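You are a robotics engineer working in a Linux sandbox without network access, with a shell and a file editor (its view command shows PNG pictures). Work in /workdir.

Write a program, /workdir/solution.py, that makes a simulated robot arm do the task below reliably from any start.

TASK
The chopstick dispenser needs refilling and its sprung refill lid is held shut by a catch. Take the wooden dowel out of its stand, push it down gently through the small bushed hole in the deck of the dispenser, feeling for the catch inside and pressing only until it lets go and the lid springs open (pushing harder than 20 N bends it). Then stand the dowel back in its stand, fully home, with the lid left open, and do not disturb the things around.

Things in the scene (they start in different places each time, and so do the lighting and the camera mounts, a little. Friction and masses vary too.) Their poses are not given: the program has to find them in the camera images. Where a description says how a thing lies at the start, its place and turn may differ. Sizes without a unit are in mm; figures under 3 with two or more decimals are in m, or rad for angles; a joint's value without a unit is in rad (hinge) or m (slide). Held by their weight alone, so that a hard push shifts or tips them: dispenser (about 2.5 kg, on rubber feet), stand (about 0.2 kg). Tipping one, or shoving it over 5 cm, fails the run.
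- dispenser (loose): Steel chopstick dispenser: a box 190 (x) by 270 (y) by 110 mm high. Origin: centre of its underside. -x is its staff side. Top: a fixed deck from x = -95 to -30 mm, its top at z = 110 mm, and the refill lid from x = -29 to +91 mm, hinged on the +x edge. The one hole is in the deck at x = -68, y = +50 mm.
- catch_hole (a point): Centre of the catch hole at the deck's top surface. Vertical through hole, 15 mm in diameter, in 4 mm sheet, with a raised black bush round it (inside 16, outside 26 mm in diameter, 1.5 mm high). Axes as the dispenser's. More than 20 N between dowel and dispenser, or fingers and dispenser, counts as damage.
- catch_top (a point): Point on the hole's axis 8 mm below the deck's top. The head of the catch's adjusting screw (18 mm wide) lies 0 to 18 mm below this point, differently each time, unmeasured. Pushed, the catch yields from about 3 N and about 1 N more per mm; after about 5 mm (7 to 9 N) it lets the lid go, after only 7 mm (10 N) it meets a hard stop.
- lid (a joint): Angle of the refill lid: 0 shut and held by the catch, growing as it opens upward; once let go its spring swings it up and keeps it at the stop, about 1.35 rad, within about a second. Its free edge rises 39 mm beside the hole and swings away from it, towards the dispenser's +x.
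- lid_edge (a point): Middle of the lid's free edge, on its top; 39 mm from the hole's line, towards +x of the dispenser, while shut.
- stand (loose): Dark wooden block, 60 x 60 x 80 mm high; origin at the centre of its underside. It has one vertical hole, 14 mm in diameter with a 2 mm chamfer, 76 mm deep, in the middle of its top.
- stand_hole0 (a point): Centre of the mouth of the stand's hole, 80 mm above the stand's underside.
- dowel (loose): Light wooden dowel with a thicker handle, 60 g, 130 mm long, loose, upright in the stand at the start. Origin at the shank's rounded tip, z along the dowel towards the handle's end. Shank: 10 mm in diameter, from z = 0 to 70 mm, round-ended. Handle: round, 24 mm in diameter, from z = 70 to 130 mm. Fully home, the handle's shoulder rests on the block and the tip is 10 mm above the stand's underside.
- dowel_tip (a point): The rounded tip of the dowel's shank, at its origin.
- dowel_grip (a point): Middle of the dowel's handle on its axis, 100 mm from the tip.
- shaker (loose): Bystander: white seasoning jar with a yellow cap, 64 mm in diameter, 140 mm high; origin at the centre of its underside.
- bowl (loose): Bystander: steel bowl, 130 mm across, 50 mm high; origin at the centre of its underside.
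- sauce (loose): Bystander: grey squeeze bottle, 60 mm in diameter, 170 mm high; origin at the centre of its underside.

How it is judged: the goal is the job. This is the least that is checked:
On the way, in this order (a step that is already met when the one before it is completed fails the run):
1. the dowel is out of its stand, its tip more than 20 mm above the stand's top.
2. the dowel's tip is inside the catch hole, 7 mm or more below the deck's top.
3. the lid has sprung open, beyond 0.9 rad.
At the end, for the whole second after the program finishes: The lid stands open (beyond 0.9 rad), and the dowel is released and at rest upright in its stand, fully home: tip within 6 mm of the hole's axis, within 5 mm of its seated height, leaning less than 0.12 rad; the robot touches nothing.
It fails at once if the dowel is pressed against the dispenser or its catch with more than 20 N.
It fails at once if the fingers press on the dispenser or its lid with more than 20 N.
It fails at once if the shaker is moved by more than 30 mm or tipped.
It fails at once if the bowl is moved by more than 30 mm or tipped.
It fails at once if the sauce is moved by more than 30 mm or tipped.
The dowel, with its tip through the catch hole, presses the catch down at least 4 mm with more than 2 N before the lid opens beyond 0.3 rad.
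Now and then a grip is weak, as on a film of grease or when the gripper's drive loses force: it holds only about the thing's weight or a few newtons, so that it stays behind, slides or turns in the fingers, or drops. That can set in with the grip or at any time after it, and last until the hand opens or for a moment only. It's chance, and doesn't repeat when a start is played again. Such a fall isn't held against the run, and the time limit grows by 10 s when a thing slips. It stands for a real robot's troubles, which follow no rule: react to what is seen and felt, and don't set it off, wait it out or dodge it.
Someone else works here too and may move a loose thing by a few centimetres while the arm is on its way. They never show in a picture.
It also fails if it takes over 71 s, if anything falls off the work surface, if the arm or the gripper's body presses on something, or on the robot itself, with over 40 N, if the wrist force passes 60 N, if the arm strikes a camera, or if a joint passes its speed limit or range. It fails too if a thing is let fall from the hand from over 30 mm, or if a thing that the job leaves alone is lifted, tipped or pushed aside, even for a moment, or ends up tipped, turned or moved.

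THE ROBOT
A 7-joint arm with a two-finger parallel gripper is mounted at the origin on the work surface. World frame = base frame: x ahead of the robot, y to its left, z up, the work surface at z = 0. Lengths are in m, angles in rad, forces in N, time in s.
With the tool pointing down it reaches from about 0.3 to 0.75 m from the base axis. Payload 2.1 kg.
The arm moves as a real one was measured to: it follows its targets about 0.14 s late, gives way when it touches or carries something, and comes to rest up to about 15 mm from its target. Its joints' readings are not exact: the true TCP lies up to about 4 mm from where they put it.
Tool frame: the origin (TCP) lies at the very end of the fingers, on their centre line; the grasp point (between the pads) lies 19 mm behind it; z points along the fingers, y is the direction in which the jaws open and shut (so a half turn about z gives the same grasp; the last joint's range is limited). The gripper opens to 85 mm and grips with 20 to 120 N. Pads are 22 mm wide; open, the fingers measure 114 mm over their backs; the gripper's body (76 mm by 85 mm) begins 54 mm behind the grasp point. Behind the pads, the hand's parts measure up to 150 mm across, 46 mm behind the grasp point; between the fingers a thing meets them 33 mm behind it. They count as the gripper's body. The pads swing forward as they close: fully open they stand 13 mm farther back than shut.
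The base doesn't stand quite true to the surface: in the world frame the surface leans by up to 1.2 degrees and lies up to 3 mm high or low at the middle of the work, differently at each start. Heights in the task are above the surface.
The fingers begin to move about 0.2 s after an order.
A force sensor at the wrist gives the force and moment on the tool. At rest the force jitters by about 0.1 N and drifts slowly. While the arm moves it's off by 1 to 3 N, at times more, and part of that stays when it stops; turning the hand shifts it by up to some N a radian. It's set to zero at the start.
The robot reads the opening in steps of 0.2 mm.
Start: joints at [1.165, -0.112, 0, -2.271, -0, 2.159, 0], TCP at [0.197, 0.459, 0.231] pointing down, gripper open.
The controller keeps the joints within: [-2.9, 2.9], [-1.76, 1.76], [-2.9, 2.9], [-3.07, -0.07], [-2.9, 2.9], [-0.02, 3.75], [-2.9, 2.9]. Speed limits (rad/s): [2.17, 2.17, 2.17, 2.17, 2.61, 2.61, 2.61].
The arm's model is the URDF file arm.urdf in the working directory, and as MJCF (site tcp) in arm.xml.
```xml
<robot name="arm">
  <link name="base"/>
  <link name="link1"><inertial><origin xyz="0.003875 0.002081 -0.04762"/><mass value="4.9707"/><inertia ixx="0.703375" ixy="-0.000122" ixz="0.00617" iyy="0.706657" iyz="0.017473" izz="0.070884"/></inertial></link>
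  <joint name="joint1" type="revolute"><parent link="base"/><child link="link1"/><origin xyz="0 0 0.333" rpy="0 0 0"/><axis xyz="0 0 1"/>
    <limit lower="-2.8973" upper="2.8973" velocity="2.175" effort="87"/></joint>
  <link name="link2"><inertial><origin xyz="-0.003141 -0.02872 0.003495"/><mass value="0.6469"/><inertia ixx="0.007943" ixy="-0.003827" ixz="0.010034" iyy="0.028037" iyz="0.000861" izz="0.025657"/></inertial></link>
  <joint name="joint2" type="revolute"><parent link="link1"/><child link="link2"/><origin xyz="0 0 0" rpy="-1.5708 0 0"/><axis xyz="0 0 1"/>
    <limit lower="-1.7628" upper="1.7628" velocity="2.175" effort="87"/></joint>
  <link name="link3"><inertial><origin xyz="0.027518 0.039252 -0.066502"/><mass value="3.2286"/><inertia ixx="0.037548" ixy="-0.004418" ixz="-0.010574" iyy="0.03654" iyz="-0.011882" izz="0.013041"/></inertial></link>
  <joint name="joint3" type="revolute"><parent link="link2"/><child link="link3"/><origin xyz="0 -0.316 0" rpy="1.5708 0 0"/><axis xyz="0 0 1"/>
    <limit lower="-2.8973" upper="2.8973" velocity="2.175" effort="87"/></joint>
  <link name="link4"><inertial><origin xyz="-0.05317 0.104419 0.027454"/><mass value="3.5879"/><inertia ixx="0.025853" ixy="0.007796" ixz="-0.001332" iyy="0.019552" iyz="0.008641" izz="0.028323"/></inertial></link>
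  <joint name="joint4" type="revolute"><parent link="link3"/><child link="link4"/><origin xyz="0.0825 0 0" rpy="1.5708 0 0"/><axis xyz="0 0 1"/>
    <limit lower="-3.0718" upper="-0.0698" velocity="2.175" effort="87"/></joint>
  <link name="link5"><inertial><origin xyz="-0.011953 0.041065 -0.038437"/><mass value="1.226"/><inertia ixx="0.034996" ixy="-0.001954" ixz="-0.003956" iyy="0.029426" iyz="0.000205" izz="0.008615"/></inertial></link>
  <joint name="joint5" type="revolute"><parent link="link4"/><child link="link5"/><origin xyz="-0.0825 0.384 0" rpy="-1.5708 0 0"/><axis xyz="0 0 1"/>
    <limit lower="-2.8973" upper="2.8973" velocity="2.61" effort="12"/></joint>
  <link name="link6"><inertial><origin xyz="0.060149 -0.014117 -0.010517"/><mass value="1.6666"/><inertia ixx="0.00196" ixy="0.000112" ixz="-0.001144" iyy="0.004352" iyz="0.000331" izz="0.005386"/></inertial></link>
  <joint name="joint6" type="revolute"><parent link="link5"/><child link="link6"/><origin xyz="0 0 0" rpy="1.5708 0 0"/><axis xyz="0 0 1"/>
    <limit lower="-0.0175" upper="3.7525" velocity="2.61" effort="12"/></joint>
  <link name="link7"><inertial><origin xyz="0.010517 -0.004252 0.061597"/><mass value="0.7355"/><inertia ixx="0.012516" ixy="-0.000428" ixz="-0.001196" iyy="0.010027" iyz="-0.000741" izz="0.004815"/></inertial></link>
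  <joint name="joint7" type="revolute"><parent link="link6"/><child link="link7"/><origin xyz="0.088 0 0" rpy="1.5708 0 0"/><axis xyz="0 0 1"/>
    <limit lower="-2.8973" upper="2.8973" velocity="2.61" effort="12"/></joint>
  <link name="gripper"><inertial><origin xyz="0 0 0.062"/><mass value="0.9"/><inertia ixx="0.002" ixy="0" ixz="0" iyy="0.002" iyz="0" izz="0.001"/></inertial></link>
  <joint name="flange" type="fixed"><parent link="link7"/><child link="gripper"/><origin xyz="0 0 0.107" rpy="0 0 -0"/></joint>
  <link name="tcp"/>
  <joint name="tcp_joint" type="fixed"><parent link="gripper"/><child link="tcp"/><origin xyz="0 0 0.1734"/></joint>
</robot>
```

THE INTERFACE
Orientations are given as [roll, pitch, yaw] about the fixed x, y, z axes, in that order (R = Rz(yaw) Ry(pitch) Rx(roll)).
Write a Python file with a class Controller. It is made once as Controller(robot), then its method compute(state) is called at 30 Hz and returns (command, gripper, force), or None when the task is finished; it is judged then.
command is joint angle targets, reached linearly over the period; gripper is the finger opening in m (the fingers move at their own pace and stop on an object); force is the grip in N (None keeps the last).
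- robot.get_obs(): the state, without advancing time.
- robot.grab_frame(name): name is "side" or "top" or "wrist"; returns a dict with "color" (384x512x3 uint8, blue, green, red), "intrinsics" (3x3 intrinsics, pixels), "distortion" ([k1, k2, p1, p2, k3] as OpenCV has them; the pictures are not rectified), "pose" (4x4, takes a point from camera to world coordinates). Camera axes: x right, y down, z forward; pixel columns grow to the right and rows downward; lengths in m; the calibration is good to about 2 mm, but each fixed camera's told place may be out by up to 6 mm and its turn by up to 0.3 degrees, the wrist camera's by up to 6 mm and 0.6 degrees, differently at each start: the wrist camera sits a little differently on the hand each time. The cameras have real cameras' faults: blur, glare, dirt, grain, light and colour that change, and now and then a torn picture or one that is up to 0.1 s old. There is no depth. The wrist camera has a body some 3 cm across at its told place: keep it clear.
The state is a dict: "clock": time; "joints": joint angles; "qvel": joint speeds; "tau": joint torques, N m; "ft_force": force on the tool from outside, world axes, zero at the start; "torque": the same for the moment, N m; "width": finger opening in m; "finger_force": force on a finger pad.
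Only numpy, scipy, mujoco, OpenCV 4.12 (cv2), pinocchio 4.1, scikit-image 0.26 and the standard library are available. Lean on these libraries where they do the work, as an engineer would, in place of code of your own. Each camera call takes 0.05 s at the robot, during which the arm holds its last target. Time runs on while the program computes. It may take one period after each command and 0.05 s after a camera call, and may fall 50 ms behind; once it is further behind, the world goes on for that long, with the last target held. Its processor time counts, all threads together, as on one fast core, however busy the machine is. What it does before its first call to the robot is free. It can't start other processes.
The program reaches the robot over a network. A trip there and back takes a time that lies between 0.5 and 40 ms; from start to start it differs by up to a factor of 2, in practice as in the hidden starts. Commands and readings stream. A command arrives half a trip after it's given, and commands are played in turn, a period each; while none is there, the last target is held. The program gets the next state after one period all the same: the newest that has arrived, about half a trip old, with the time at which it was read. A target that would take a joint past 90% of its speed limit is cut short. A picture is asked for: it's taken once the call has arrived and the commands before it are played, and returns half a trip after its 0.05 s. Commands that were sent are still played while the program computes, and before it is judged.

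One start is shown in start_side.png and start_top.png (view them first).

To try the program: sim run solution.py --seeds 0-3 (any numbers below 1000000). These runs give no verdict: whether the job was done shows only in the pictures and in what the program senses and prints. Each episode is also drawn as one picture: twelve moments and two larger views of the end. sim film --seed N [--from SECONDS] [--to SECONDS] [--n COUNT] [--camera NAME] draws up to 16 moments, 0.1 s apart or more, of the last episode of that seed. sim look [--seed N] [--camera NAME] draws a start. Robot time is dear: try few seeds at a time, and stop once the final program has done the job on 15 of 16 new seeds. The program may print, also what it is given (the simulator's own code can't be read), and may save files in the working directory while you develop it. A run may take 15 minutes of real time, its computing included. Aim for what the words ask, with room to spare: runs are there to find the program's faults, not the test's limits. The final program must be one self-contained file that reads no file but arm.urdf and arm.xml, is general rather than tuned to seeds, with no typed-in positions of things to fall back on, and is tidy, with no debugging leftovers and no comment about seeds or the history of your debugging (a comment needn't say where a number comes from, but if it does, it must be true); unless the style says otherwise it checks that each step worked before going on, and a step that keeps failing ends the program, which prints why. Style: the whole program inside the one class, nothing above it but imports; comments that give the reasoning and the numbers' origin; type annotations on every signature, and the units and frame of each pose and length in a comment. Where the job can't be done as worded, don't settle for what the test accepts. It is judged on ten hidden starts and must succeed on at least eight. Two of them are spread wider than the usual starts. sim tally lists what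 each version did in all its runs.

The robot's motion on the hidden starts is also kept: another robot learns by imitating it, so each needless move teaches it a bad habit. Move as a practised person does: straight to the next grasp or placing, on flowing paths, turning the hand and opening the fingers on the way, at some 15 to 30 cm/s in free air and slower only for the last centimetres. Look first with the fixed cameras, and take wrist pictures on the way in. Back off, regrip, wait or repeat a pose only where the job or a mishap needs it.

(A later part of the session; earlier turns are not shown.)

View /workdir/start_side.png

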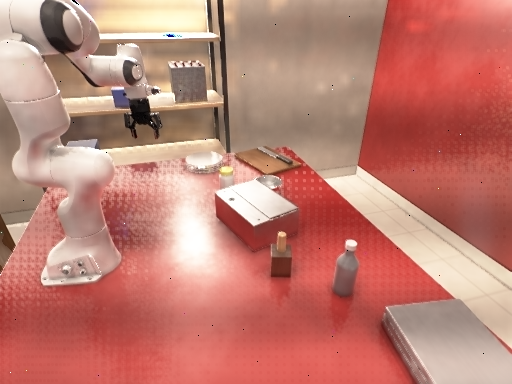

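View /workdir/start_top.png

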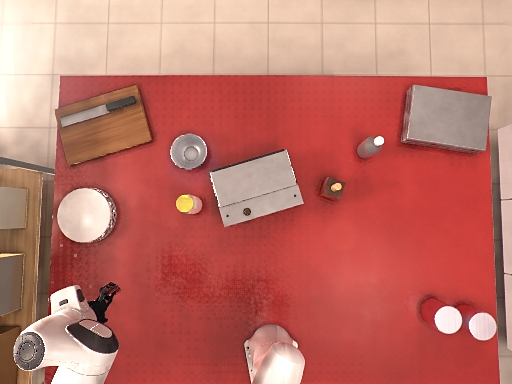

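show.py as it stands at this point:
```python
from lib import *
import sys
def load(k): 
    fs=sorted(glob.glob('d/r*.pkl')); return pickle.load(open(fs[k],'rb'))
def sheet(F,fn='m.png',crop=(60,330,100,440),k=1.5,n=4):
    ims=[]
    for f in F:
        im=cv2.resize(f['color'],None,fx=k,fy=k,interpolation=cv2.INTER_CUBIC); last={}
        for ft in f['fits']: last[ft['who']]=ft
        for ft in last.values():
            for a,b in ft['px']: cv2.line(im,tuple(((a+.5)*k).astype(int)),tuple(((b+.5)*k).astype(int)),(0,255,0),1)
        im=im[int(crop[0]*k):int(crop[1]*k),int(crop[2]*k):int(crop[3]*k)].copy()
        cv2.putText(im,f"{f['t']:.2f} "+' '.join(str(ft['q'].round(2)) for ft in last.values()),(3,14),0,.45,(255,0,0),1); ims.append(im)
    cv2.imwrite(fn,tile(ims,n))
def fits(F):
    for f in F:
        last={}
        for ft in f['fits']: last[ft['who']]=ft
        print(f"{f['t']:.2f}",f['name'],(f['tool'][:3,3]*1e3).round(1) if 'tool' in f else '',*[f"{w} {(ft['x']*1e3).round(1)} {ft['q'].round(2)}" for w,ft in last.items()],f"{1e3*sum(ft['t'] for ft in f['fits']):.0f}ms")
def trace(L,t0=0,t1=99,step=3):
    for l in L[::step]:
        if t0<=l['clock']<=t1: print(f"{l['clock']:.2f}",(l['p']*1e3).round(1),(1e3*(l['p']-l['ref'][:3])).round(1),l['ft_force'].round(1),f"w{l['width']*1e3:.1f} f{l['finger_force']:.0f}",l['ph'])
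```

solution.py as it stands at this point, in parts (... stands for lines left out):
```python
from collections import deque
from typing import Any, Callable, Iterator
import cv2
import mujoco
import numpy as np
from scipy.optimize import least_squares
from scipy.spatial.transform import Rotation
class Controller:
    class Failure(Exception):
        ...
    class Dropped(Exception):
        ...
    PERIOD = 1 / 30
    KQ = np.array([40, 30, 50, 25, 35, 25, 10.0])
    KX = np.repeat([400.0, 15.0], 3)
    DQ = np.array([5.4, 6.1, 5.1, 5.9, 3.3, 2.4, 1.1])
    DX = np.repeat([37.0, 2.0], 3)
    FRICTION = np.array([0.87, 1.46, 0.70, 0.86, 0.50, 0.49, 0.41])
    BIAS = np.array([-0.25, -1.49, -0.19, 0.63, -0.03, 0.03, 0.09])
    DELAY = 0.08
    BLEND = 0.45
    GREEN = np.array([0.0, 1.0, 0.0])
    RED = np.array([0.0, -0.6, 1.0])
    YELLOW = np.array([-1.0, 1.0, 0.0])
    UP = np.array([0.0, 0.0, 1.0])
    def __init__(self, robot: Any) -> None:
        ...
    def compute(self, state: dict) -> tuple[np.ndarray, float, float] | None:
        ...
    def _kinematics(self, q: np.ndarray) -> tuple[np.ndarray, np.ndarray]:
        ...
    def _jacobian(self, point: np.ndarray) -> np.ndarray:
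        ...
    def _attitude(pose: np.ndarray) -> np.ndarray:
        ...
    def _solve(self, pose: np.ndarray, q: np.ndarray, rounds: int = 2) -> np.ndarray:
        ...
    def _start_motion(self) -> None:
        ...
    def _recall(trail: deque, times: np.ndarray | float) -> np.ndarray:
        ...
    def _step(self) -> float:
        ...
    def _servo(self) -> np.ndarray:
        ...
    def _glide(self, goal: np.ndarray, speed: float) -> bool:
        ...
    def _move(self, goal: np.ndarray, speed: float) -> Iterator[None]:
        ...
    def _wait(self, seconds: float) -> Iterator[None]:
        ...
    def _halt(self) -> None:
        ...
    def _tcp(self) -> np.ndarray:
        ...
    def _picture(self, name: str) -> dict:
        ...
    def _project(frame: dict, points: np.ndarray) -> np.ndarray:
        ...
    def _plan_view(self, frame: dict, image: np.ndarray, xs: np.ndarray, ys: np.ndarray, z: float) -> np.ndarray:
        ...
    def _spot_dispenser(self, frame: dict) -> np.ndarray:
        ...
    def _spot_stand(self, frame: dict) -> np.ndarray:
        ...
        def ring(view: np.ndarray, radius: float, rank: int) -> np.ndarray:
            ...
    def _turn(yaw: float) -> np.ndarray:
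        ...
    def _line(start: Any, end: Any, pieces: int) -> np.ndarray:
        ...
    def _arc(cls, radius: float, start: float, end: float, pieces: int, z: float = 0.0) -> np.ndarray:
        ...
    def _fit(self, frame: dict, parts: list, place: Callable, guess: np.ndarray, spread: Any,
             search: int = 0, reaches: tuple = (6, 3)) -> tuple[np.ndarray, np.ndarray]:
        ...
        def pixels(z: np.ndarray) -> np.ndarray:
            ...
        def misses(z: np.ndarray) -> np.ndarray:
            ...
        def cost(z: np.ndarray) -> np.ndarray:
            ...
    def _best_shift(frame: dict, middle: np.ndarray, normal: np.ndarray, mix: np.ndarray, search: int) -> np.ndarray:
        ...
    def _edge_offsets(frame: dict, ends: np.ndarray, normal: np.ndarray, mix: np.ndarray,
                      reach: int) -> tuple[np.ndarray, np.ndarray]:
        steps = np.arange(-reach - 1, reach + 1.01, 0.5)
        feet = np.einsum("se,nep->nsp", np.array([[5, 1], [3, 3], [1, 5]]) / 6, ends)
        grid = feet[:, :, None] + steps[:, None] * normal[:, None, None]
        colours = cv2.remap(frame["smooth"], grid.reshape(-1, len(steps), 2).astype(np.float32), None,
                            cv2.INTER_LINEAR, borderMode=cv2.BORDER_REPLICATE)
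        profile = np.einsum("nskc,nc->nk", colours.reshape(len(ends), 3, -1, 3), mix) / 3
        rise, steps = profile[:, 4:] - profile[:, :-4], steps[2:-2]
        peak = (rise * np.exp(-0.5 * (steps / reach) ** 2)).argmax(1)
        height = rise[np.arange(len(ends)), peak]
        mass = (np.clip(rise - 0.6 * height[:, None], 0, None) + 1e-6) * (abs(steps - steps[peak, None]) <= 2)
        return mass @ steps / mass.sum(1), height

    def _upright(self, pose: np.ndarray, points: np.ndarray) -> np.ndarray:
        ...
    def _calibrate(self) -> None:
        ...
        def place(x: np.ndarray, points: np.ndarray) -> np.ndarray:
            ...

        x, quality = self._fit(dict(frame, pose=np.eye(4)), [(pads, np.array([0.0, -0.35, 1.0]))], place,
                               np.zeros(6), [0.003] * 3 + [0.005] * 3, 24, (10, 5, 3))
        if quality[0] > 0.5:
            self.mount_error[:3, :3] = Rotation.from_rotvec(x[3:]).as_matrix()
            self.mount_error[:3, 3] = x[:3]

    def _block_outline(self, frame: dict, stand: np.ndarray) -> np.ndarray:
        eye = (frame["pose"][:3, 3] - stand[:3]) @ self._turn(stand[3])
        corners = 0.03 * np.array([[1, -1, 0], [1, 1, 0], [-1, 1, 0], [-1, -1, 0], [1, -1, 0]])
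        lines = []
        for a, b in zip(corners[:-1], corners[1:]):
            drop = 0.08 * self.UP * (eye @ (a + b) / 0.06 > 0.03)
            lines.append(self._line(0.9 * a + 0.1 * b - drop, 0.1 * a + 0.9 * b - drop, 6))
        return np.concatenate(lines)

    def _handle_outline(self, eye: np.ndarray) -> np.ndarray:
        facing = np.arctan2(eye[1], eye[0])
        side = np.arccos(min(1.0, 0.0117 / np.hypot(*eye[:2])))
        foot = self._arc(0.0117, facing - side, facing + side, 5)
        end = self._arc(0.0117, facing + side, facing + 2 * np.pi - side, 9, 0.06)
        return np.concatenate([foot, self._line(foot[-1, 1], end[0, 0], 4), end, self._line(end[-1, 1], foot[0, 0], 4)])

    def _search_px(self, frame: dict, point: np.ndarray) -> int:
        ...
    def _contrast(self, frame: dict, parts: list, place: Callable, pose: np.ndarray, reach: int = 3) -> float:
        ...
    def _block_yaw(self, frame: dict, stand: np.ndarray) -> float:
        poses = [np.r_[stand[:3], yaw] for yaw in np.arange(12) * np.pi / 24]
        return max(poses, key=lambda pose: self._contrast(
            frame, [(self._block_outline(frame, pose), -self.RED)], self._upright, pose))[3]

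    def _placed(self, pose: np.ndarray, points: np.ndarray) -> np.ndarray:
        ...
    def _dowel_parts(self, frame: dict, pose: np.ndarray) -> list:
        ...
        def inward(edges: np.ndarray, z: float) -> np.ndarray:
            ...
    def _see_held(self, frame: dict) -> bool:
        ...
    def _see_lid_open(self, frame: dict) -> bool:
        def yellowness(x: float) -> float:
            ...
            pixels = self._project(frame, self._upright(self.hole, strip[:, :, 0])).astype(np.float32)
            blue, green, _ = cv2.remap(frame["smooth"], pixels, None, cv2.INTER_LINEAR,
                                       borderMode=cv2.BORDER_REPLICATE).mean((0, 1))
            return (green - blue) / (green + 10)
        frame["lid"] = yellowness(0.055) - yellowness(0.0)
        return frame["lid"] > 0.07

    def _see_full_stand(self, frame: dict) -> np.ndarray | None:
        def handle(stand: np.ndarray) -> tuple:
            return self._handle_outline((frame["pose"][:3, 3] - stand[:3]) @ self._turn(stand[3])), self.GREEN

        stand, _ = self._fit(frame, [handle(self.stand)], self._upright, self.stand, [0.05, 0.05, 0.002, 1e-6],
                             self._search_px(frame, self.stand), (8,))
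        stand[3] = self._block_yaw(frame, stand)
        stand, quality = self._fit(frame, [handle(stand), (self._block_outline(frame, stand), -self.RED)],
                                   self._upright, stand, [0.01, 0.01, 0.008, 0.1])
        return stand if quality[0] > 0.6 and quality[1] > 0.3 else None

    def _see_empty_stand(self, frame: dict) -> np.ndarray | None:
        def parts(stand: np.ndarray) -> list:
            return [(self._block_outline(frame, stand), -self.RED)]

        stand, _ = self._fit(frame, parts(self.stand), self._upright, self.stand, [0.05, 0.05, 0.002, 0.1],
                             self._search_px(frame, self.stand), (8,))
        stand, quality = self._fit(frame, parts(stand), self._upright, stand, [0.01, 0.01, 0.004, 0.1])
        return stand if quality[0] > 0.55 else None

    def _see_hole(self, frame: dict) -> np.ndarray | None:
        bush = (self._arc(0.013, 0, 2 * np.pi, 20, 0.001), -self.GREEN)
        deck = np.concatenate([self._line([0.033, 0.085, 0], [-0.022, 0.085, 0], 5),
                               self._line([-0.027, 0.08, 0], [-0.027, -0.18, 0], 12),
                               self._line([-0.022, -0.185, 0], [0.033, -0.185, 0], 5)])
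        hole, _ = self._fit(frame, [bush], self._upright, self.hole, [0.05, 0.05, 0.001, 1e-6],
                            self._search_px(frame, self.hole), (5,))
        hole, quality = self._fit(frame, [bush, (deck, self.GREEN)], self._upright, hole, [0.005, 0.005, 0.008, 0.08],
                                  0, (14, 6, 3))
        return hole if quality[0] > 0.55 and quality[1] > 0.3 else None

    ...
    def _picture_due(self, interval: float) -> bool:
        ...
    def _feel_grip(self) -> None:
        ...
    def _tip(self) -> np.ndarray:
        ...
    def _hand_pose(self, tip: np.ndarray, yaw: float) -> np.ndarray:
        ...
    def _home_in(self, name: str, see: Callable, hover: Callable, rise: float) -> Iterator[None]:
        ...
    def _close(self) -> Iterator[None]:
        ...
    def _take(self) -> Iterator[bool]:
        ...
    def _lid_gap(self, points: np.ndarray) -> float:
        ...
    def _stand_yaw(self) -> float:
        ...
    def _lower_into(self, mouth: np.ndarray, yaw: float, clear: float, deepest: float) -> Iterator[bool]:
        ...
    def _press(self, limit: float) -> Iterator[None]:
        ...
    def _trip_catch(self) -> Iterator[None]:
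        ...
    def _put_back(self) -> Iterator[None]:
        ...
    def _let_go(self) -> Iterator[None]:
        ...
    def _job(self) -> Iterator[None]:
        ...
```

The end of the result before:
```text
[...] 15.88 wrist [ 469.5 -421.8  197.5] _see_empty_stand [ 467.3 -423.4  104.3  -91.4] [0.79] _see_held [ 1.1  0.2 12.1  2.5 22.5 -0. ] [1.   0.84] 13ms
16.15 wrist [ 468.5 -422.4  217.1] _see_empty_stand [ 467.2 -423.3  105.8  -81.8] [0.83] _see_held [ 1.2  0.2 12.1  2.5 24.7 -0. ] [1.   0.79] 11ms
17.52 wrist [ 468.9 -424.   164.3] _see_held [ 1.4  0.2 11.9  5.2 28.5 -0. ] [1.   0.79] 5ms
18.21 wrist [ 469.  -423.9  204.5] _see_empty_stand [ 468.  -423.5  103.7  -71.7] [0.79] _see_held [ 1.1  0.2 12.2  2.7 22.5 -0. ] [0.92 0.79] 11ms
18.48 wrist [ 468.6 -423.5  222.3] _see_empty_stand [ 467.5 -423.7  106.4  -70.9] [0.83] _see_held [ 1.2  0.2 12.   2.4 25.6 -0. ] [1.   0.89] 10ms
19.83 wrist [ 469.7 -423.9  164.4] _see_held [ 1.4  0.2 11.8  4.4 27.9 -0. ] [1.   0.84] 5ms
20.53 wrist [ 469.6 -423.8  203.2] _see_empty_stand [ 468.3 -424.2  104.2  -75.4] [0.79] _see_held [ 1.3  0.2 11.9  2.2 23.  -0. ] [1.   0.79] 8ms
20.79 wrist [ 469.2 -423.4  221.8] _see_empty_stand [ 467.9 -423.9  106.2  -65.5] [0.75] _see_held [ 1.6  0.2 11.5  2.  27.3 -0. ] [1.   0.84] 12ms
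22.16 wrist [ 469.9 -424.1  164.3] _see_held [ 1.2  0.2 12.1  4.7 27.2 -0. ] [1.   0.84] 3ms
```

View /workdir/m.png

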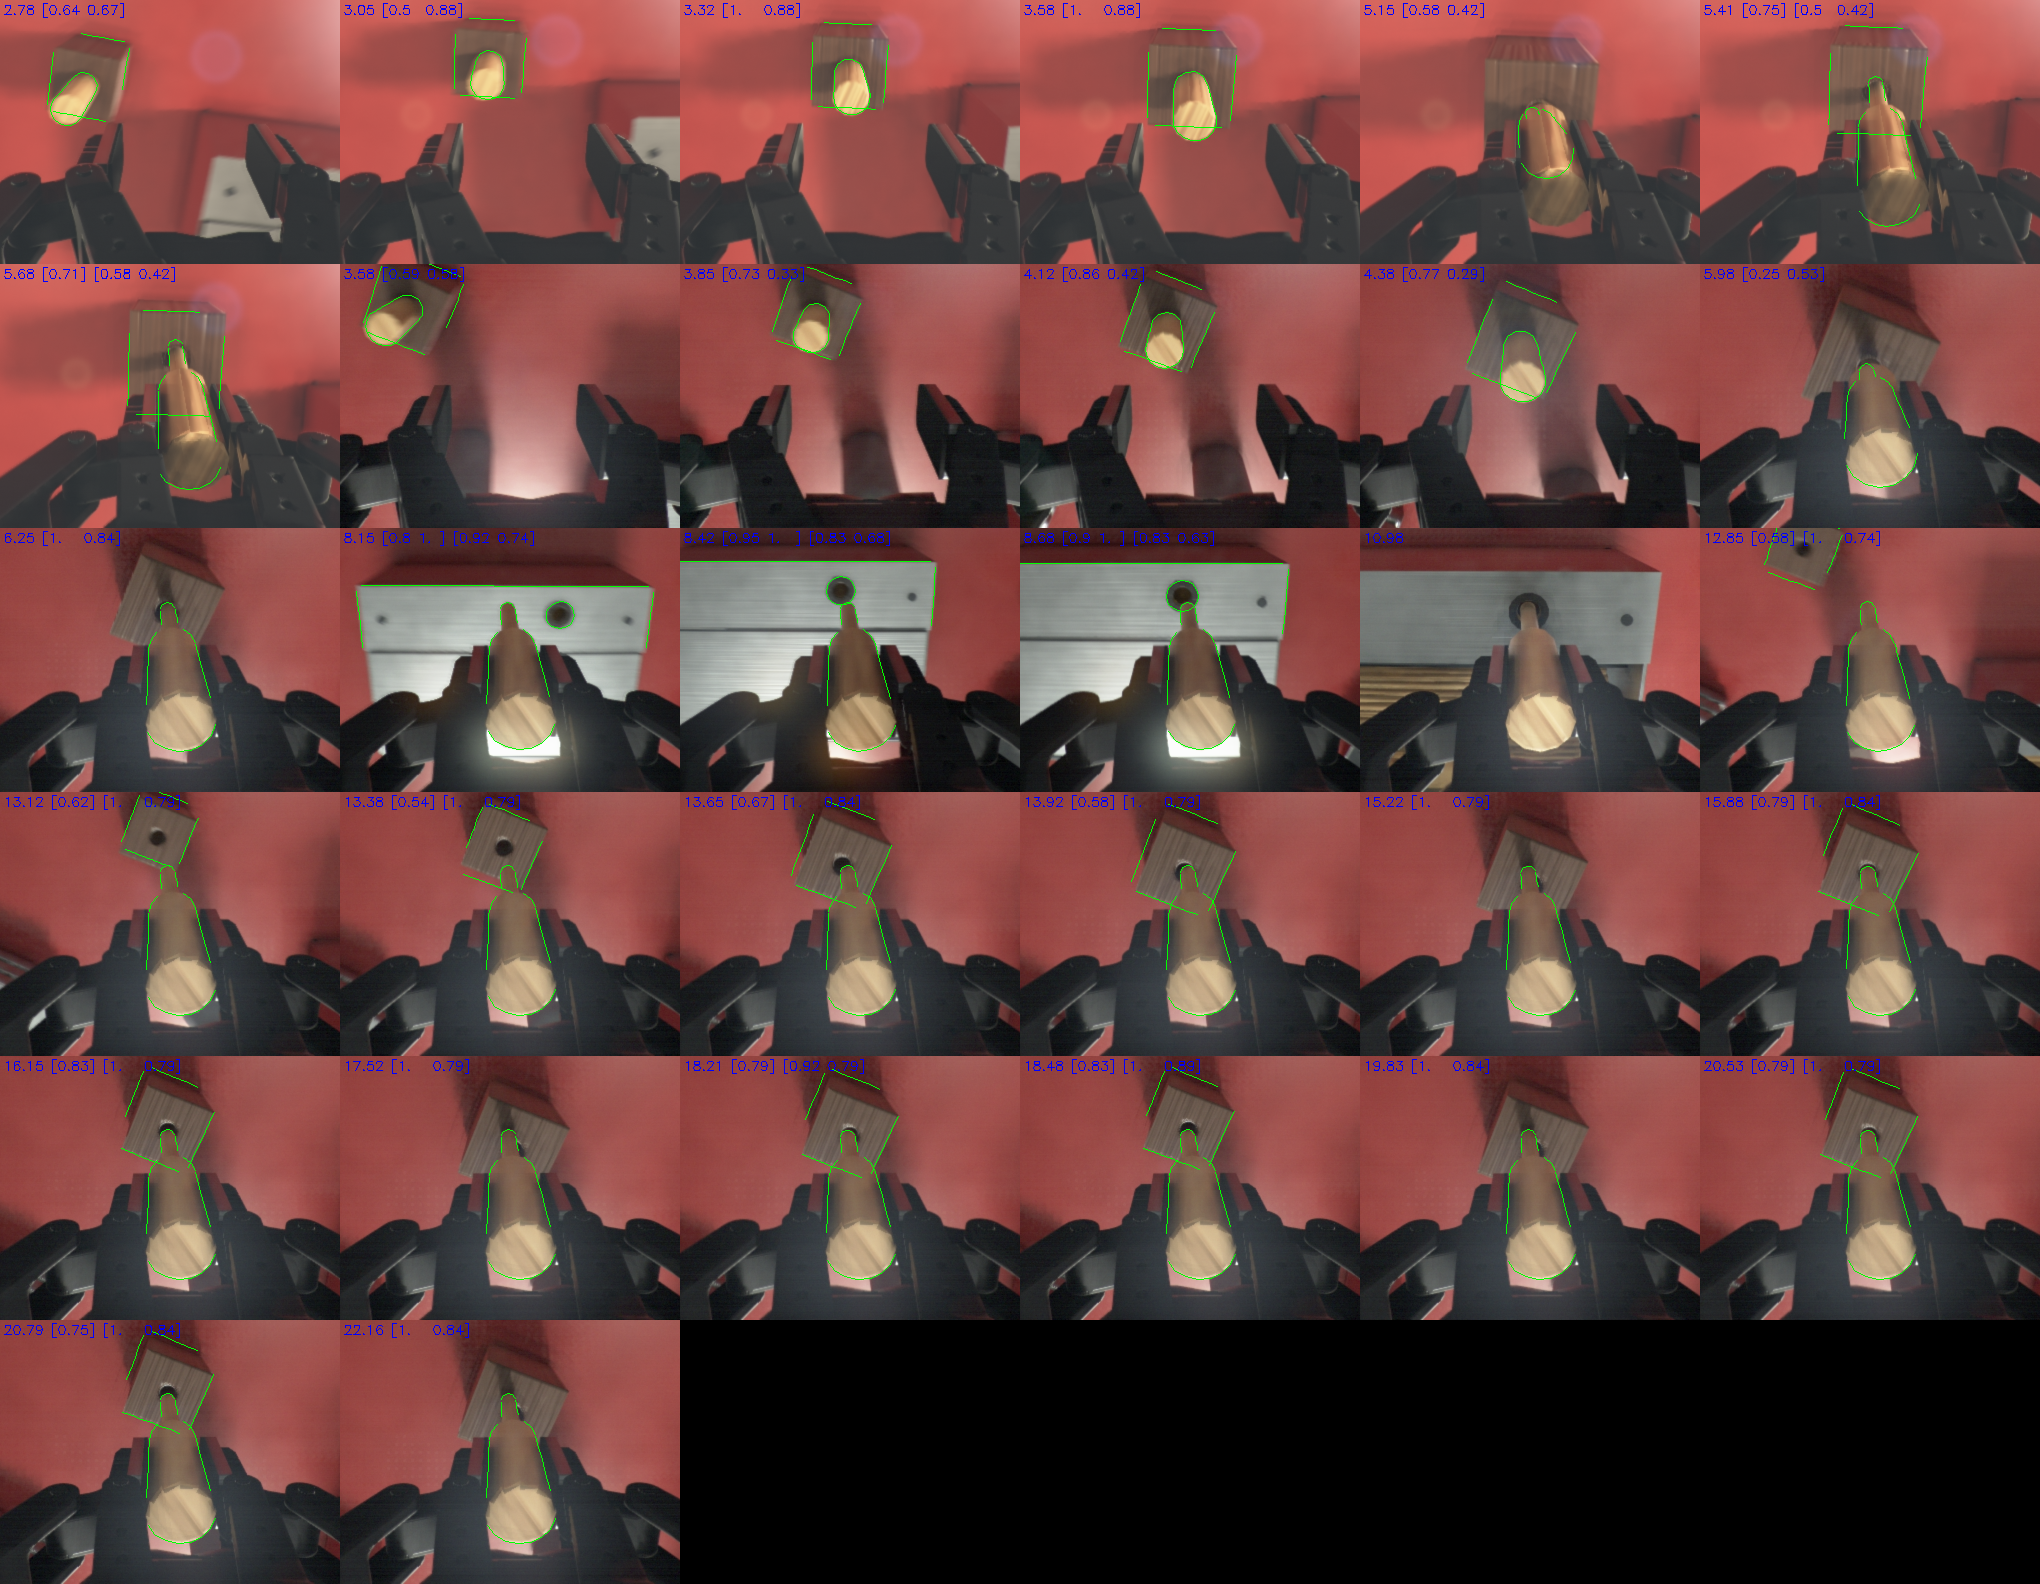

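```bash
cd /workdir; cat > ed.py <<'E'
class Ed:
    def __enter__(s): s.s=open('solution.py').read(); return s
    def __exit__(s,t,*a):
        if t is None:
            open('solution.py','w').write(s.s); open('dev.py','w').write(s.s+open('wrap.txt').read())
    def rep(s,a,b):
        assert s.s.count(a)==1,(s.s.count(a),a); s.s=s.s.replace(a,b)
    def span(s,a,b,new):
        i=s.s.index(a); j=s.s.index(b,i) if b else len(s.s); s.s=s.s[:i]+new+s.s[j:]
E
python - <<'E'
from ed import *
with Ed() as e:
    e.rep("    UP = np","    ANY = np.zeros(3)\n    UP = np")
    e.rep('''        profile = np.einsum("nskc,nc->nk", colours.reshape(len(ends), 3, -1, 3), mix) / 3
        rise, steps = profile[:, 4:] - profile[:, :-4], steps[2:-2]
''','''        profile = colours.reshape(len(ends), 3, -1, 3).mean(1)
        change, steps = profile[:, 4:] - profile[:, :-4], steps[2:-2]
        rise = np.where(mix.any(1)[:, None], np.einsum("nkc,nc->nk", change, mix), np.linalg.norm(change, axis=2) / 2)
''')
    e.span("    def _block_outline(","    def _handle_outline(",'''    def _block_top(self) -> np.ndarray:
        side = self._line([0.03, -0.026, 0.0], [0.03, 0.026, 0.0], 6)
        return np.concatenate([side @ self._turn(k * np.pi / 2).T for k in range(4)])

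''')
    e.rep("[(self._block_outline(frame, pose), -self.RED)]","[(self._block_top(), self.ANY)]")
    e.span("    def _see_full_stand(","    def _see_hole(",'''    def _see_full_stand(self, frame: dict) -> np.ndarray | None:
        def handle(stand: np.ndarray) -> tuple:
            return self._handle_outline((frame["pose"][:3, 3] - stand[:3]) @ self._turn(stand[3])), self.GREEN

        stand, _ = self._fit(frame, [handle(self.stand)], self._upright, self.stand, [0.05, 0.05, 0.0005, 1e-6],
                             self._search_px(frame, self.stand), (8,))
        stand[3] = self._block_yaw(frame, stand)
        stand, quality = self._fit(frame, [handle(stand), (self._block_top(), self.ANY)],
                                   self._upright, stand, [0.01, 0.01, 0.005, 0.1], 0, (5, 3))
        return stand if quality[0] > 0.5 and quality[1] > 0.35 else None

    def _see_empty_stand(self, frame: dict) -> np.ndarray | None:
        hole = (self._arc(0.008, 0, 2 * np.pi, 12), np.full(3, -0.5))
        stand, _ = self._fit(frame, [hole, (self._block_top(), -self.RED)], self._upright, self.stand,
                             [0.05, 0.05, 1e-6, 1e-6], self._search_px(frame, self.stand), (4,))
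        stand[3] = self._block_yaw(frame, stand)
        stand, quality = self._fit(frame, [hole, (self._block_top(), self.ANY)], self._upright, stand,
                                   [0.01, 0.01, 1e-6, 0.1], 0, (5, 3))
        return stand if quality[0] > 0.2 and quality[1] > 0.5 else None

''')
E
cat > bench.py <<'E'
from show import *
import importlib,dev
np.set_printoptions(precision=1)
def replay(k,verbose=True):
    L,F=load(k); c=dev.Controller(None); c.now=0; out=[]; 
    c.held=np.array([0,0,.017,0,0,0.]); c.stand=None
    for f in F[2:]:
        if f['name']!='wrist': continue
        g=dict(f); g['smooth']=cv2.GaussianBlur(f['color'].astype(np.float32),(0,0),.8); rec=dict(f,fits=[]); g['rec']=rec
        who={}
        for ft in f['fits']: who.setdefault(ft['who'],ft['guess'])
        for w,gu in who.items():
            if 'stand' in w:
                if c.stand is None: c.stand=gu.copy()
                r=getattr(c,w)(g)
                if r is not None: c.stand=r
            if w=='_see_hole': c.hole=gu.copy(); c._see_hole(g)
            if w=='_see_held' and f['tool'][2,3]>.172: c._see_held(g)
        if rec['fits']: out.append(rec)
    if verbose: fits(out)
    return out
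if __name__=='__main__':
    O=[]
    for k in sys.argv[1:]: O+=replay(int(k))[:14]; print()
    sheet(O,n=7,k=1.2,crop=(100,384,160,390))
E
python bench.py -2 -1
```

View /workdir/m.png

```text
2.78 wrist [ 364.3 -126.8  223.9] _see_full_stand [ 372.6 -204.9   80.9 1343.8] [0.6 0.4] 14ms
3.05 wrist [ 378.1 -188.   222. ] _see_full_stand [ 372.6 -206.7   77.1 1219.4] [0.7 0.8] 12ms
3.32 wrist [ 370.6 -203.6  200.2] _see_full_stand [ 373.  -207.7   74.8 1213.2] [0.9 0.5] 8ms
3.58 wrist [ 371.2 -204.   161.4] _see_full_stand [ 373.9 -207.9   72.7 1209.3] [0.9 0.8] 7ms
5.41 wrist [ 373.3 -207.5  138.5] _see_empty_stand [ 362.6 -203.5   72.7 1214.4] [0.1 0.8] 10ms
5.68 wrist [ 368.2 -205.5  138.1] _see_empty_stand [ 364.4 -204.2   72.7 1223.3] [0.2 0.8] 9ms

3.58 wrist [ 458.7 -333.1  223.7] _see_full_stand [ 474.6 -412.6   90.5   24.7] [0.6 0.6] 16ms
3.85 wrist [ 477.8 -391.   221.9] _see_full_stand [ 477.5 -416.7   83.6 1441. ] [0.7 0.7] 9ms
4.12 wrist [ 478.4 -401.5  199.5] _see_full_stand [ 478.1 -417.    80.6 1481.7] [0.8 0.8] 9ms
4.38 wrist [ 476.1 -413.1  163.3] _see_full_stand [ 478.1 -417.1   80.2 1466.5] [0.8 0.8] 8ms
8.15 wrist [523.2 -44.3 268.5] _see_hole [532.9  12.8 110.1 314.3] [0.8 1. ] _see_held [ 1.   0.1 11.6  2.  13.1  0. ] [0.9 0.7] 17ms
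8.42 wrist [528.2  13.9 268.7] _see_hole [533.9  12.5 107.1 316.2] [0.9 1. ] _see_held [ 1.4  0.2 11.6  0.8 22.2 -0. ] [0.8 0.7] 14ms
8.68 wrist [531.9  14.4 235.9] _see_hole [534.   12.7 107.  315.9] [0.9 1. ] _see_held [ 1.7  0.2 10.4  0.6 22.9  0. ] [0.8 0.6] 15ms
12.85 wrist [ 488.1 -351.2  274. ] _see_empty_stand [ 478.5 -415.5   80.2  -68.3] [1.  0.6] _see_held [ 1.7  0.  11.1  2.8 27.7 -0. ] [1.  0.7] 15ms
13.12 wrist [ 480.6 -409.4  272.2] _see_empty_stand [ 478.1 -416.4   80.2 1504.3] [1.  0.8] _see_held [ 1.5  0.2 11.6  1.4 28.1  0. ] [1.  0.8] 13ms
13.38 wrist [ 479.5 -415.9  239. ] _see_empty_stand [ 478.  -416.9   80.2 1500.1] [1.  0.8] _see_held [ 1.2  0.2 12.   1.8 23.8  0. ] [1.  0.8] 13ms
13.65 wrist [ 472.2 -415.7  202. ] _see_empty_stand [ 478.  -417.    80.2 1500.5] [0.7 0.7] _see_held [ 1.1  0.1 12.1  1.9 25.5  0. ] [1.  0.8] 13ms
13.92 wrist [ 469.8 -418.1  193.7] _see_empty_stand [ 478.  -417.    80.2  -69. ] [0.7 0.7] _see_held [ 1.2  0.2 12.   1.7 24.1  0. ] [1.  0.8] 13ms
15.88 wrist [ 469.5 -421.8  197.5] _see_empty_stand [ 478.3 -417.4   80.2 1501.2] [0.5 0.7] _see_held [ 1.2  0.2 12.1  2.4 22.6  0. ] [1.  0.8] 14ms
16.15 wrist [ 468.5 -422.4  217.1] _see_empty_stand [ 478.2 -417.3   80.2 1500. ] [0.7 0.8] _see_held [ 1.2  0.2 12.1  2.5 24.6  0. ] [1.  0.8] 13ms
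18.21 wrist [ 469.  -423.9  204.5] _see_empty_stand [ 478.7 -417.8   80.2 1504. ] [0.4 0.7] _see_held [ 1.1  0.2 12.3  2.6 22.2  0. ] [0.9 0.8] 14ms
18.48 wrist [ 468.6 -423.5  222.3] _see_empty_stand [ 478.6 -417.6   80.2 1505.5] [0.6 0.8] _see_held [ 1.2  0.2 12.   2.4 25.6  0. ] [1.  0.9] 14ms
20.53 wrist [ 469.6 -423.8  203.2] _see_empty_stand [ 479.1 -418.2   80.2  -58.1] [0.4 0.7] _see_held [ 1.3  0.2 12.   2.2 22.6  0. ] [1.  0.8] 14ms
20.79 wrist [ 469.2 -423.4  221.8] _see_empty_stand [ 479.  -418.1   80.2  -58.1] [0.6 0.8] _see_held [ 1.6  0.2 11.5  2.1 27.3  0. ] [1.  0.8] 13ms
```

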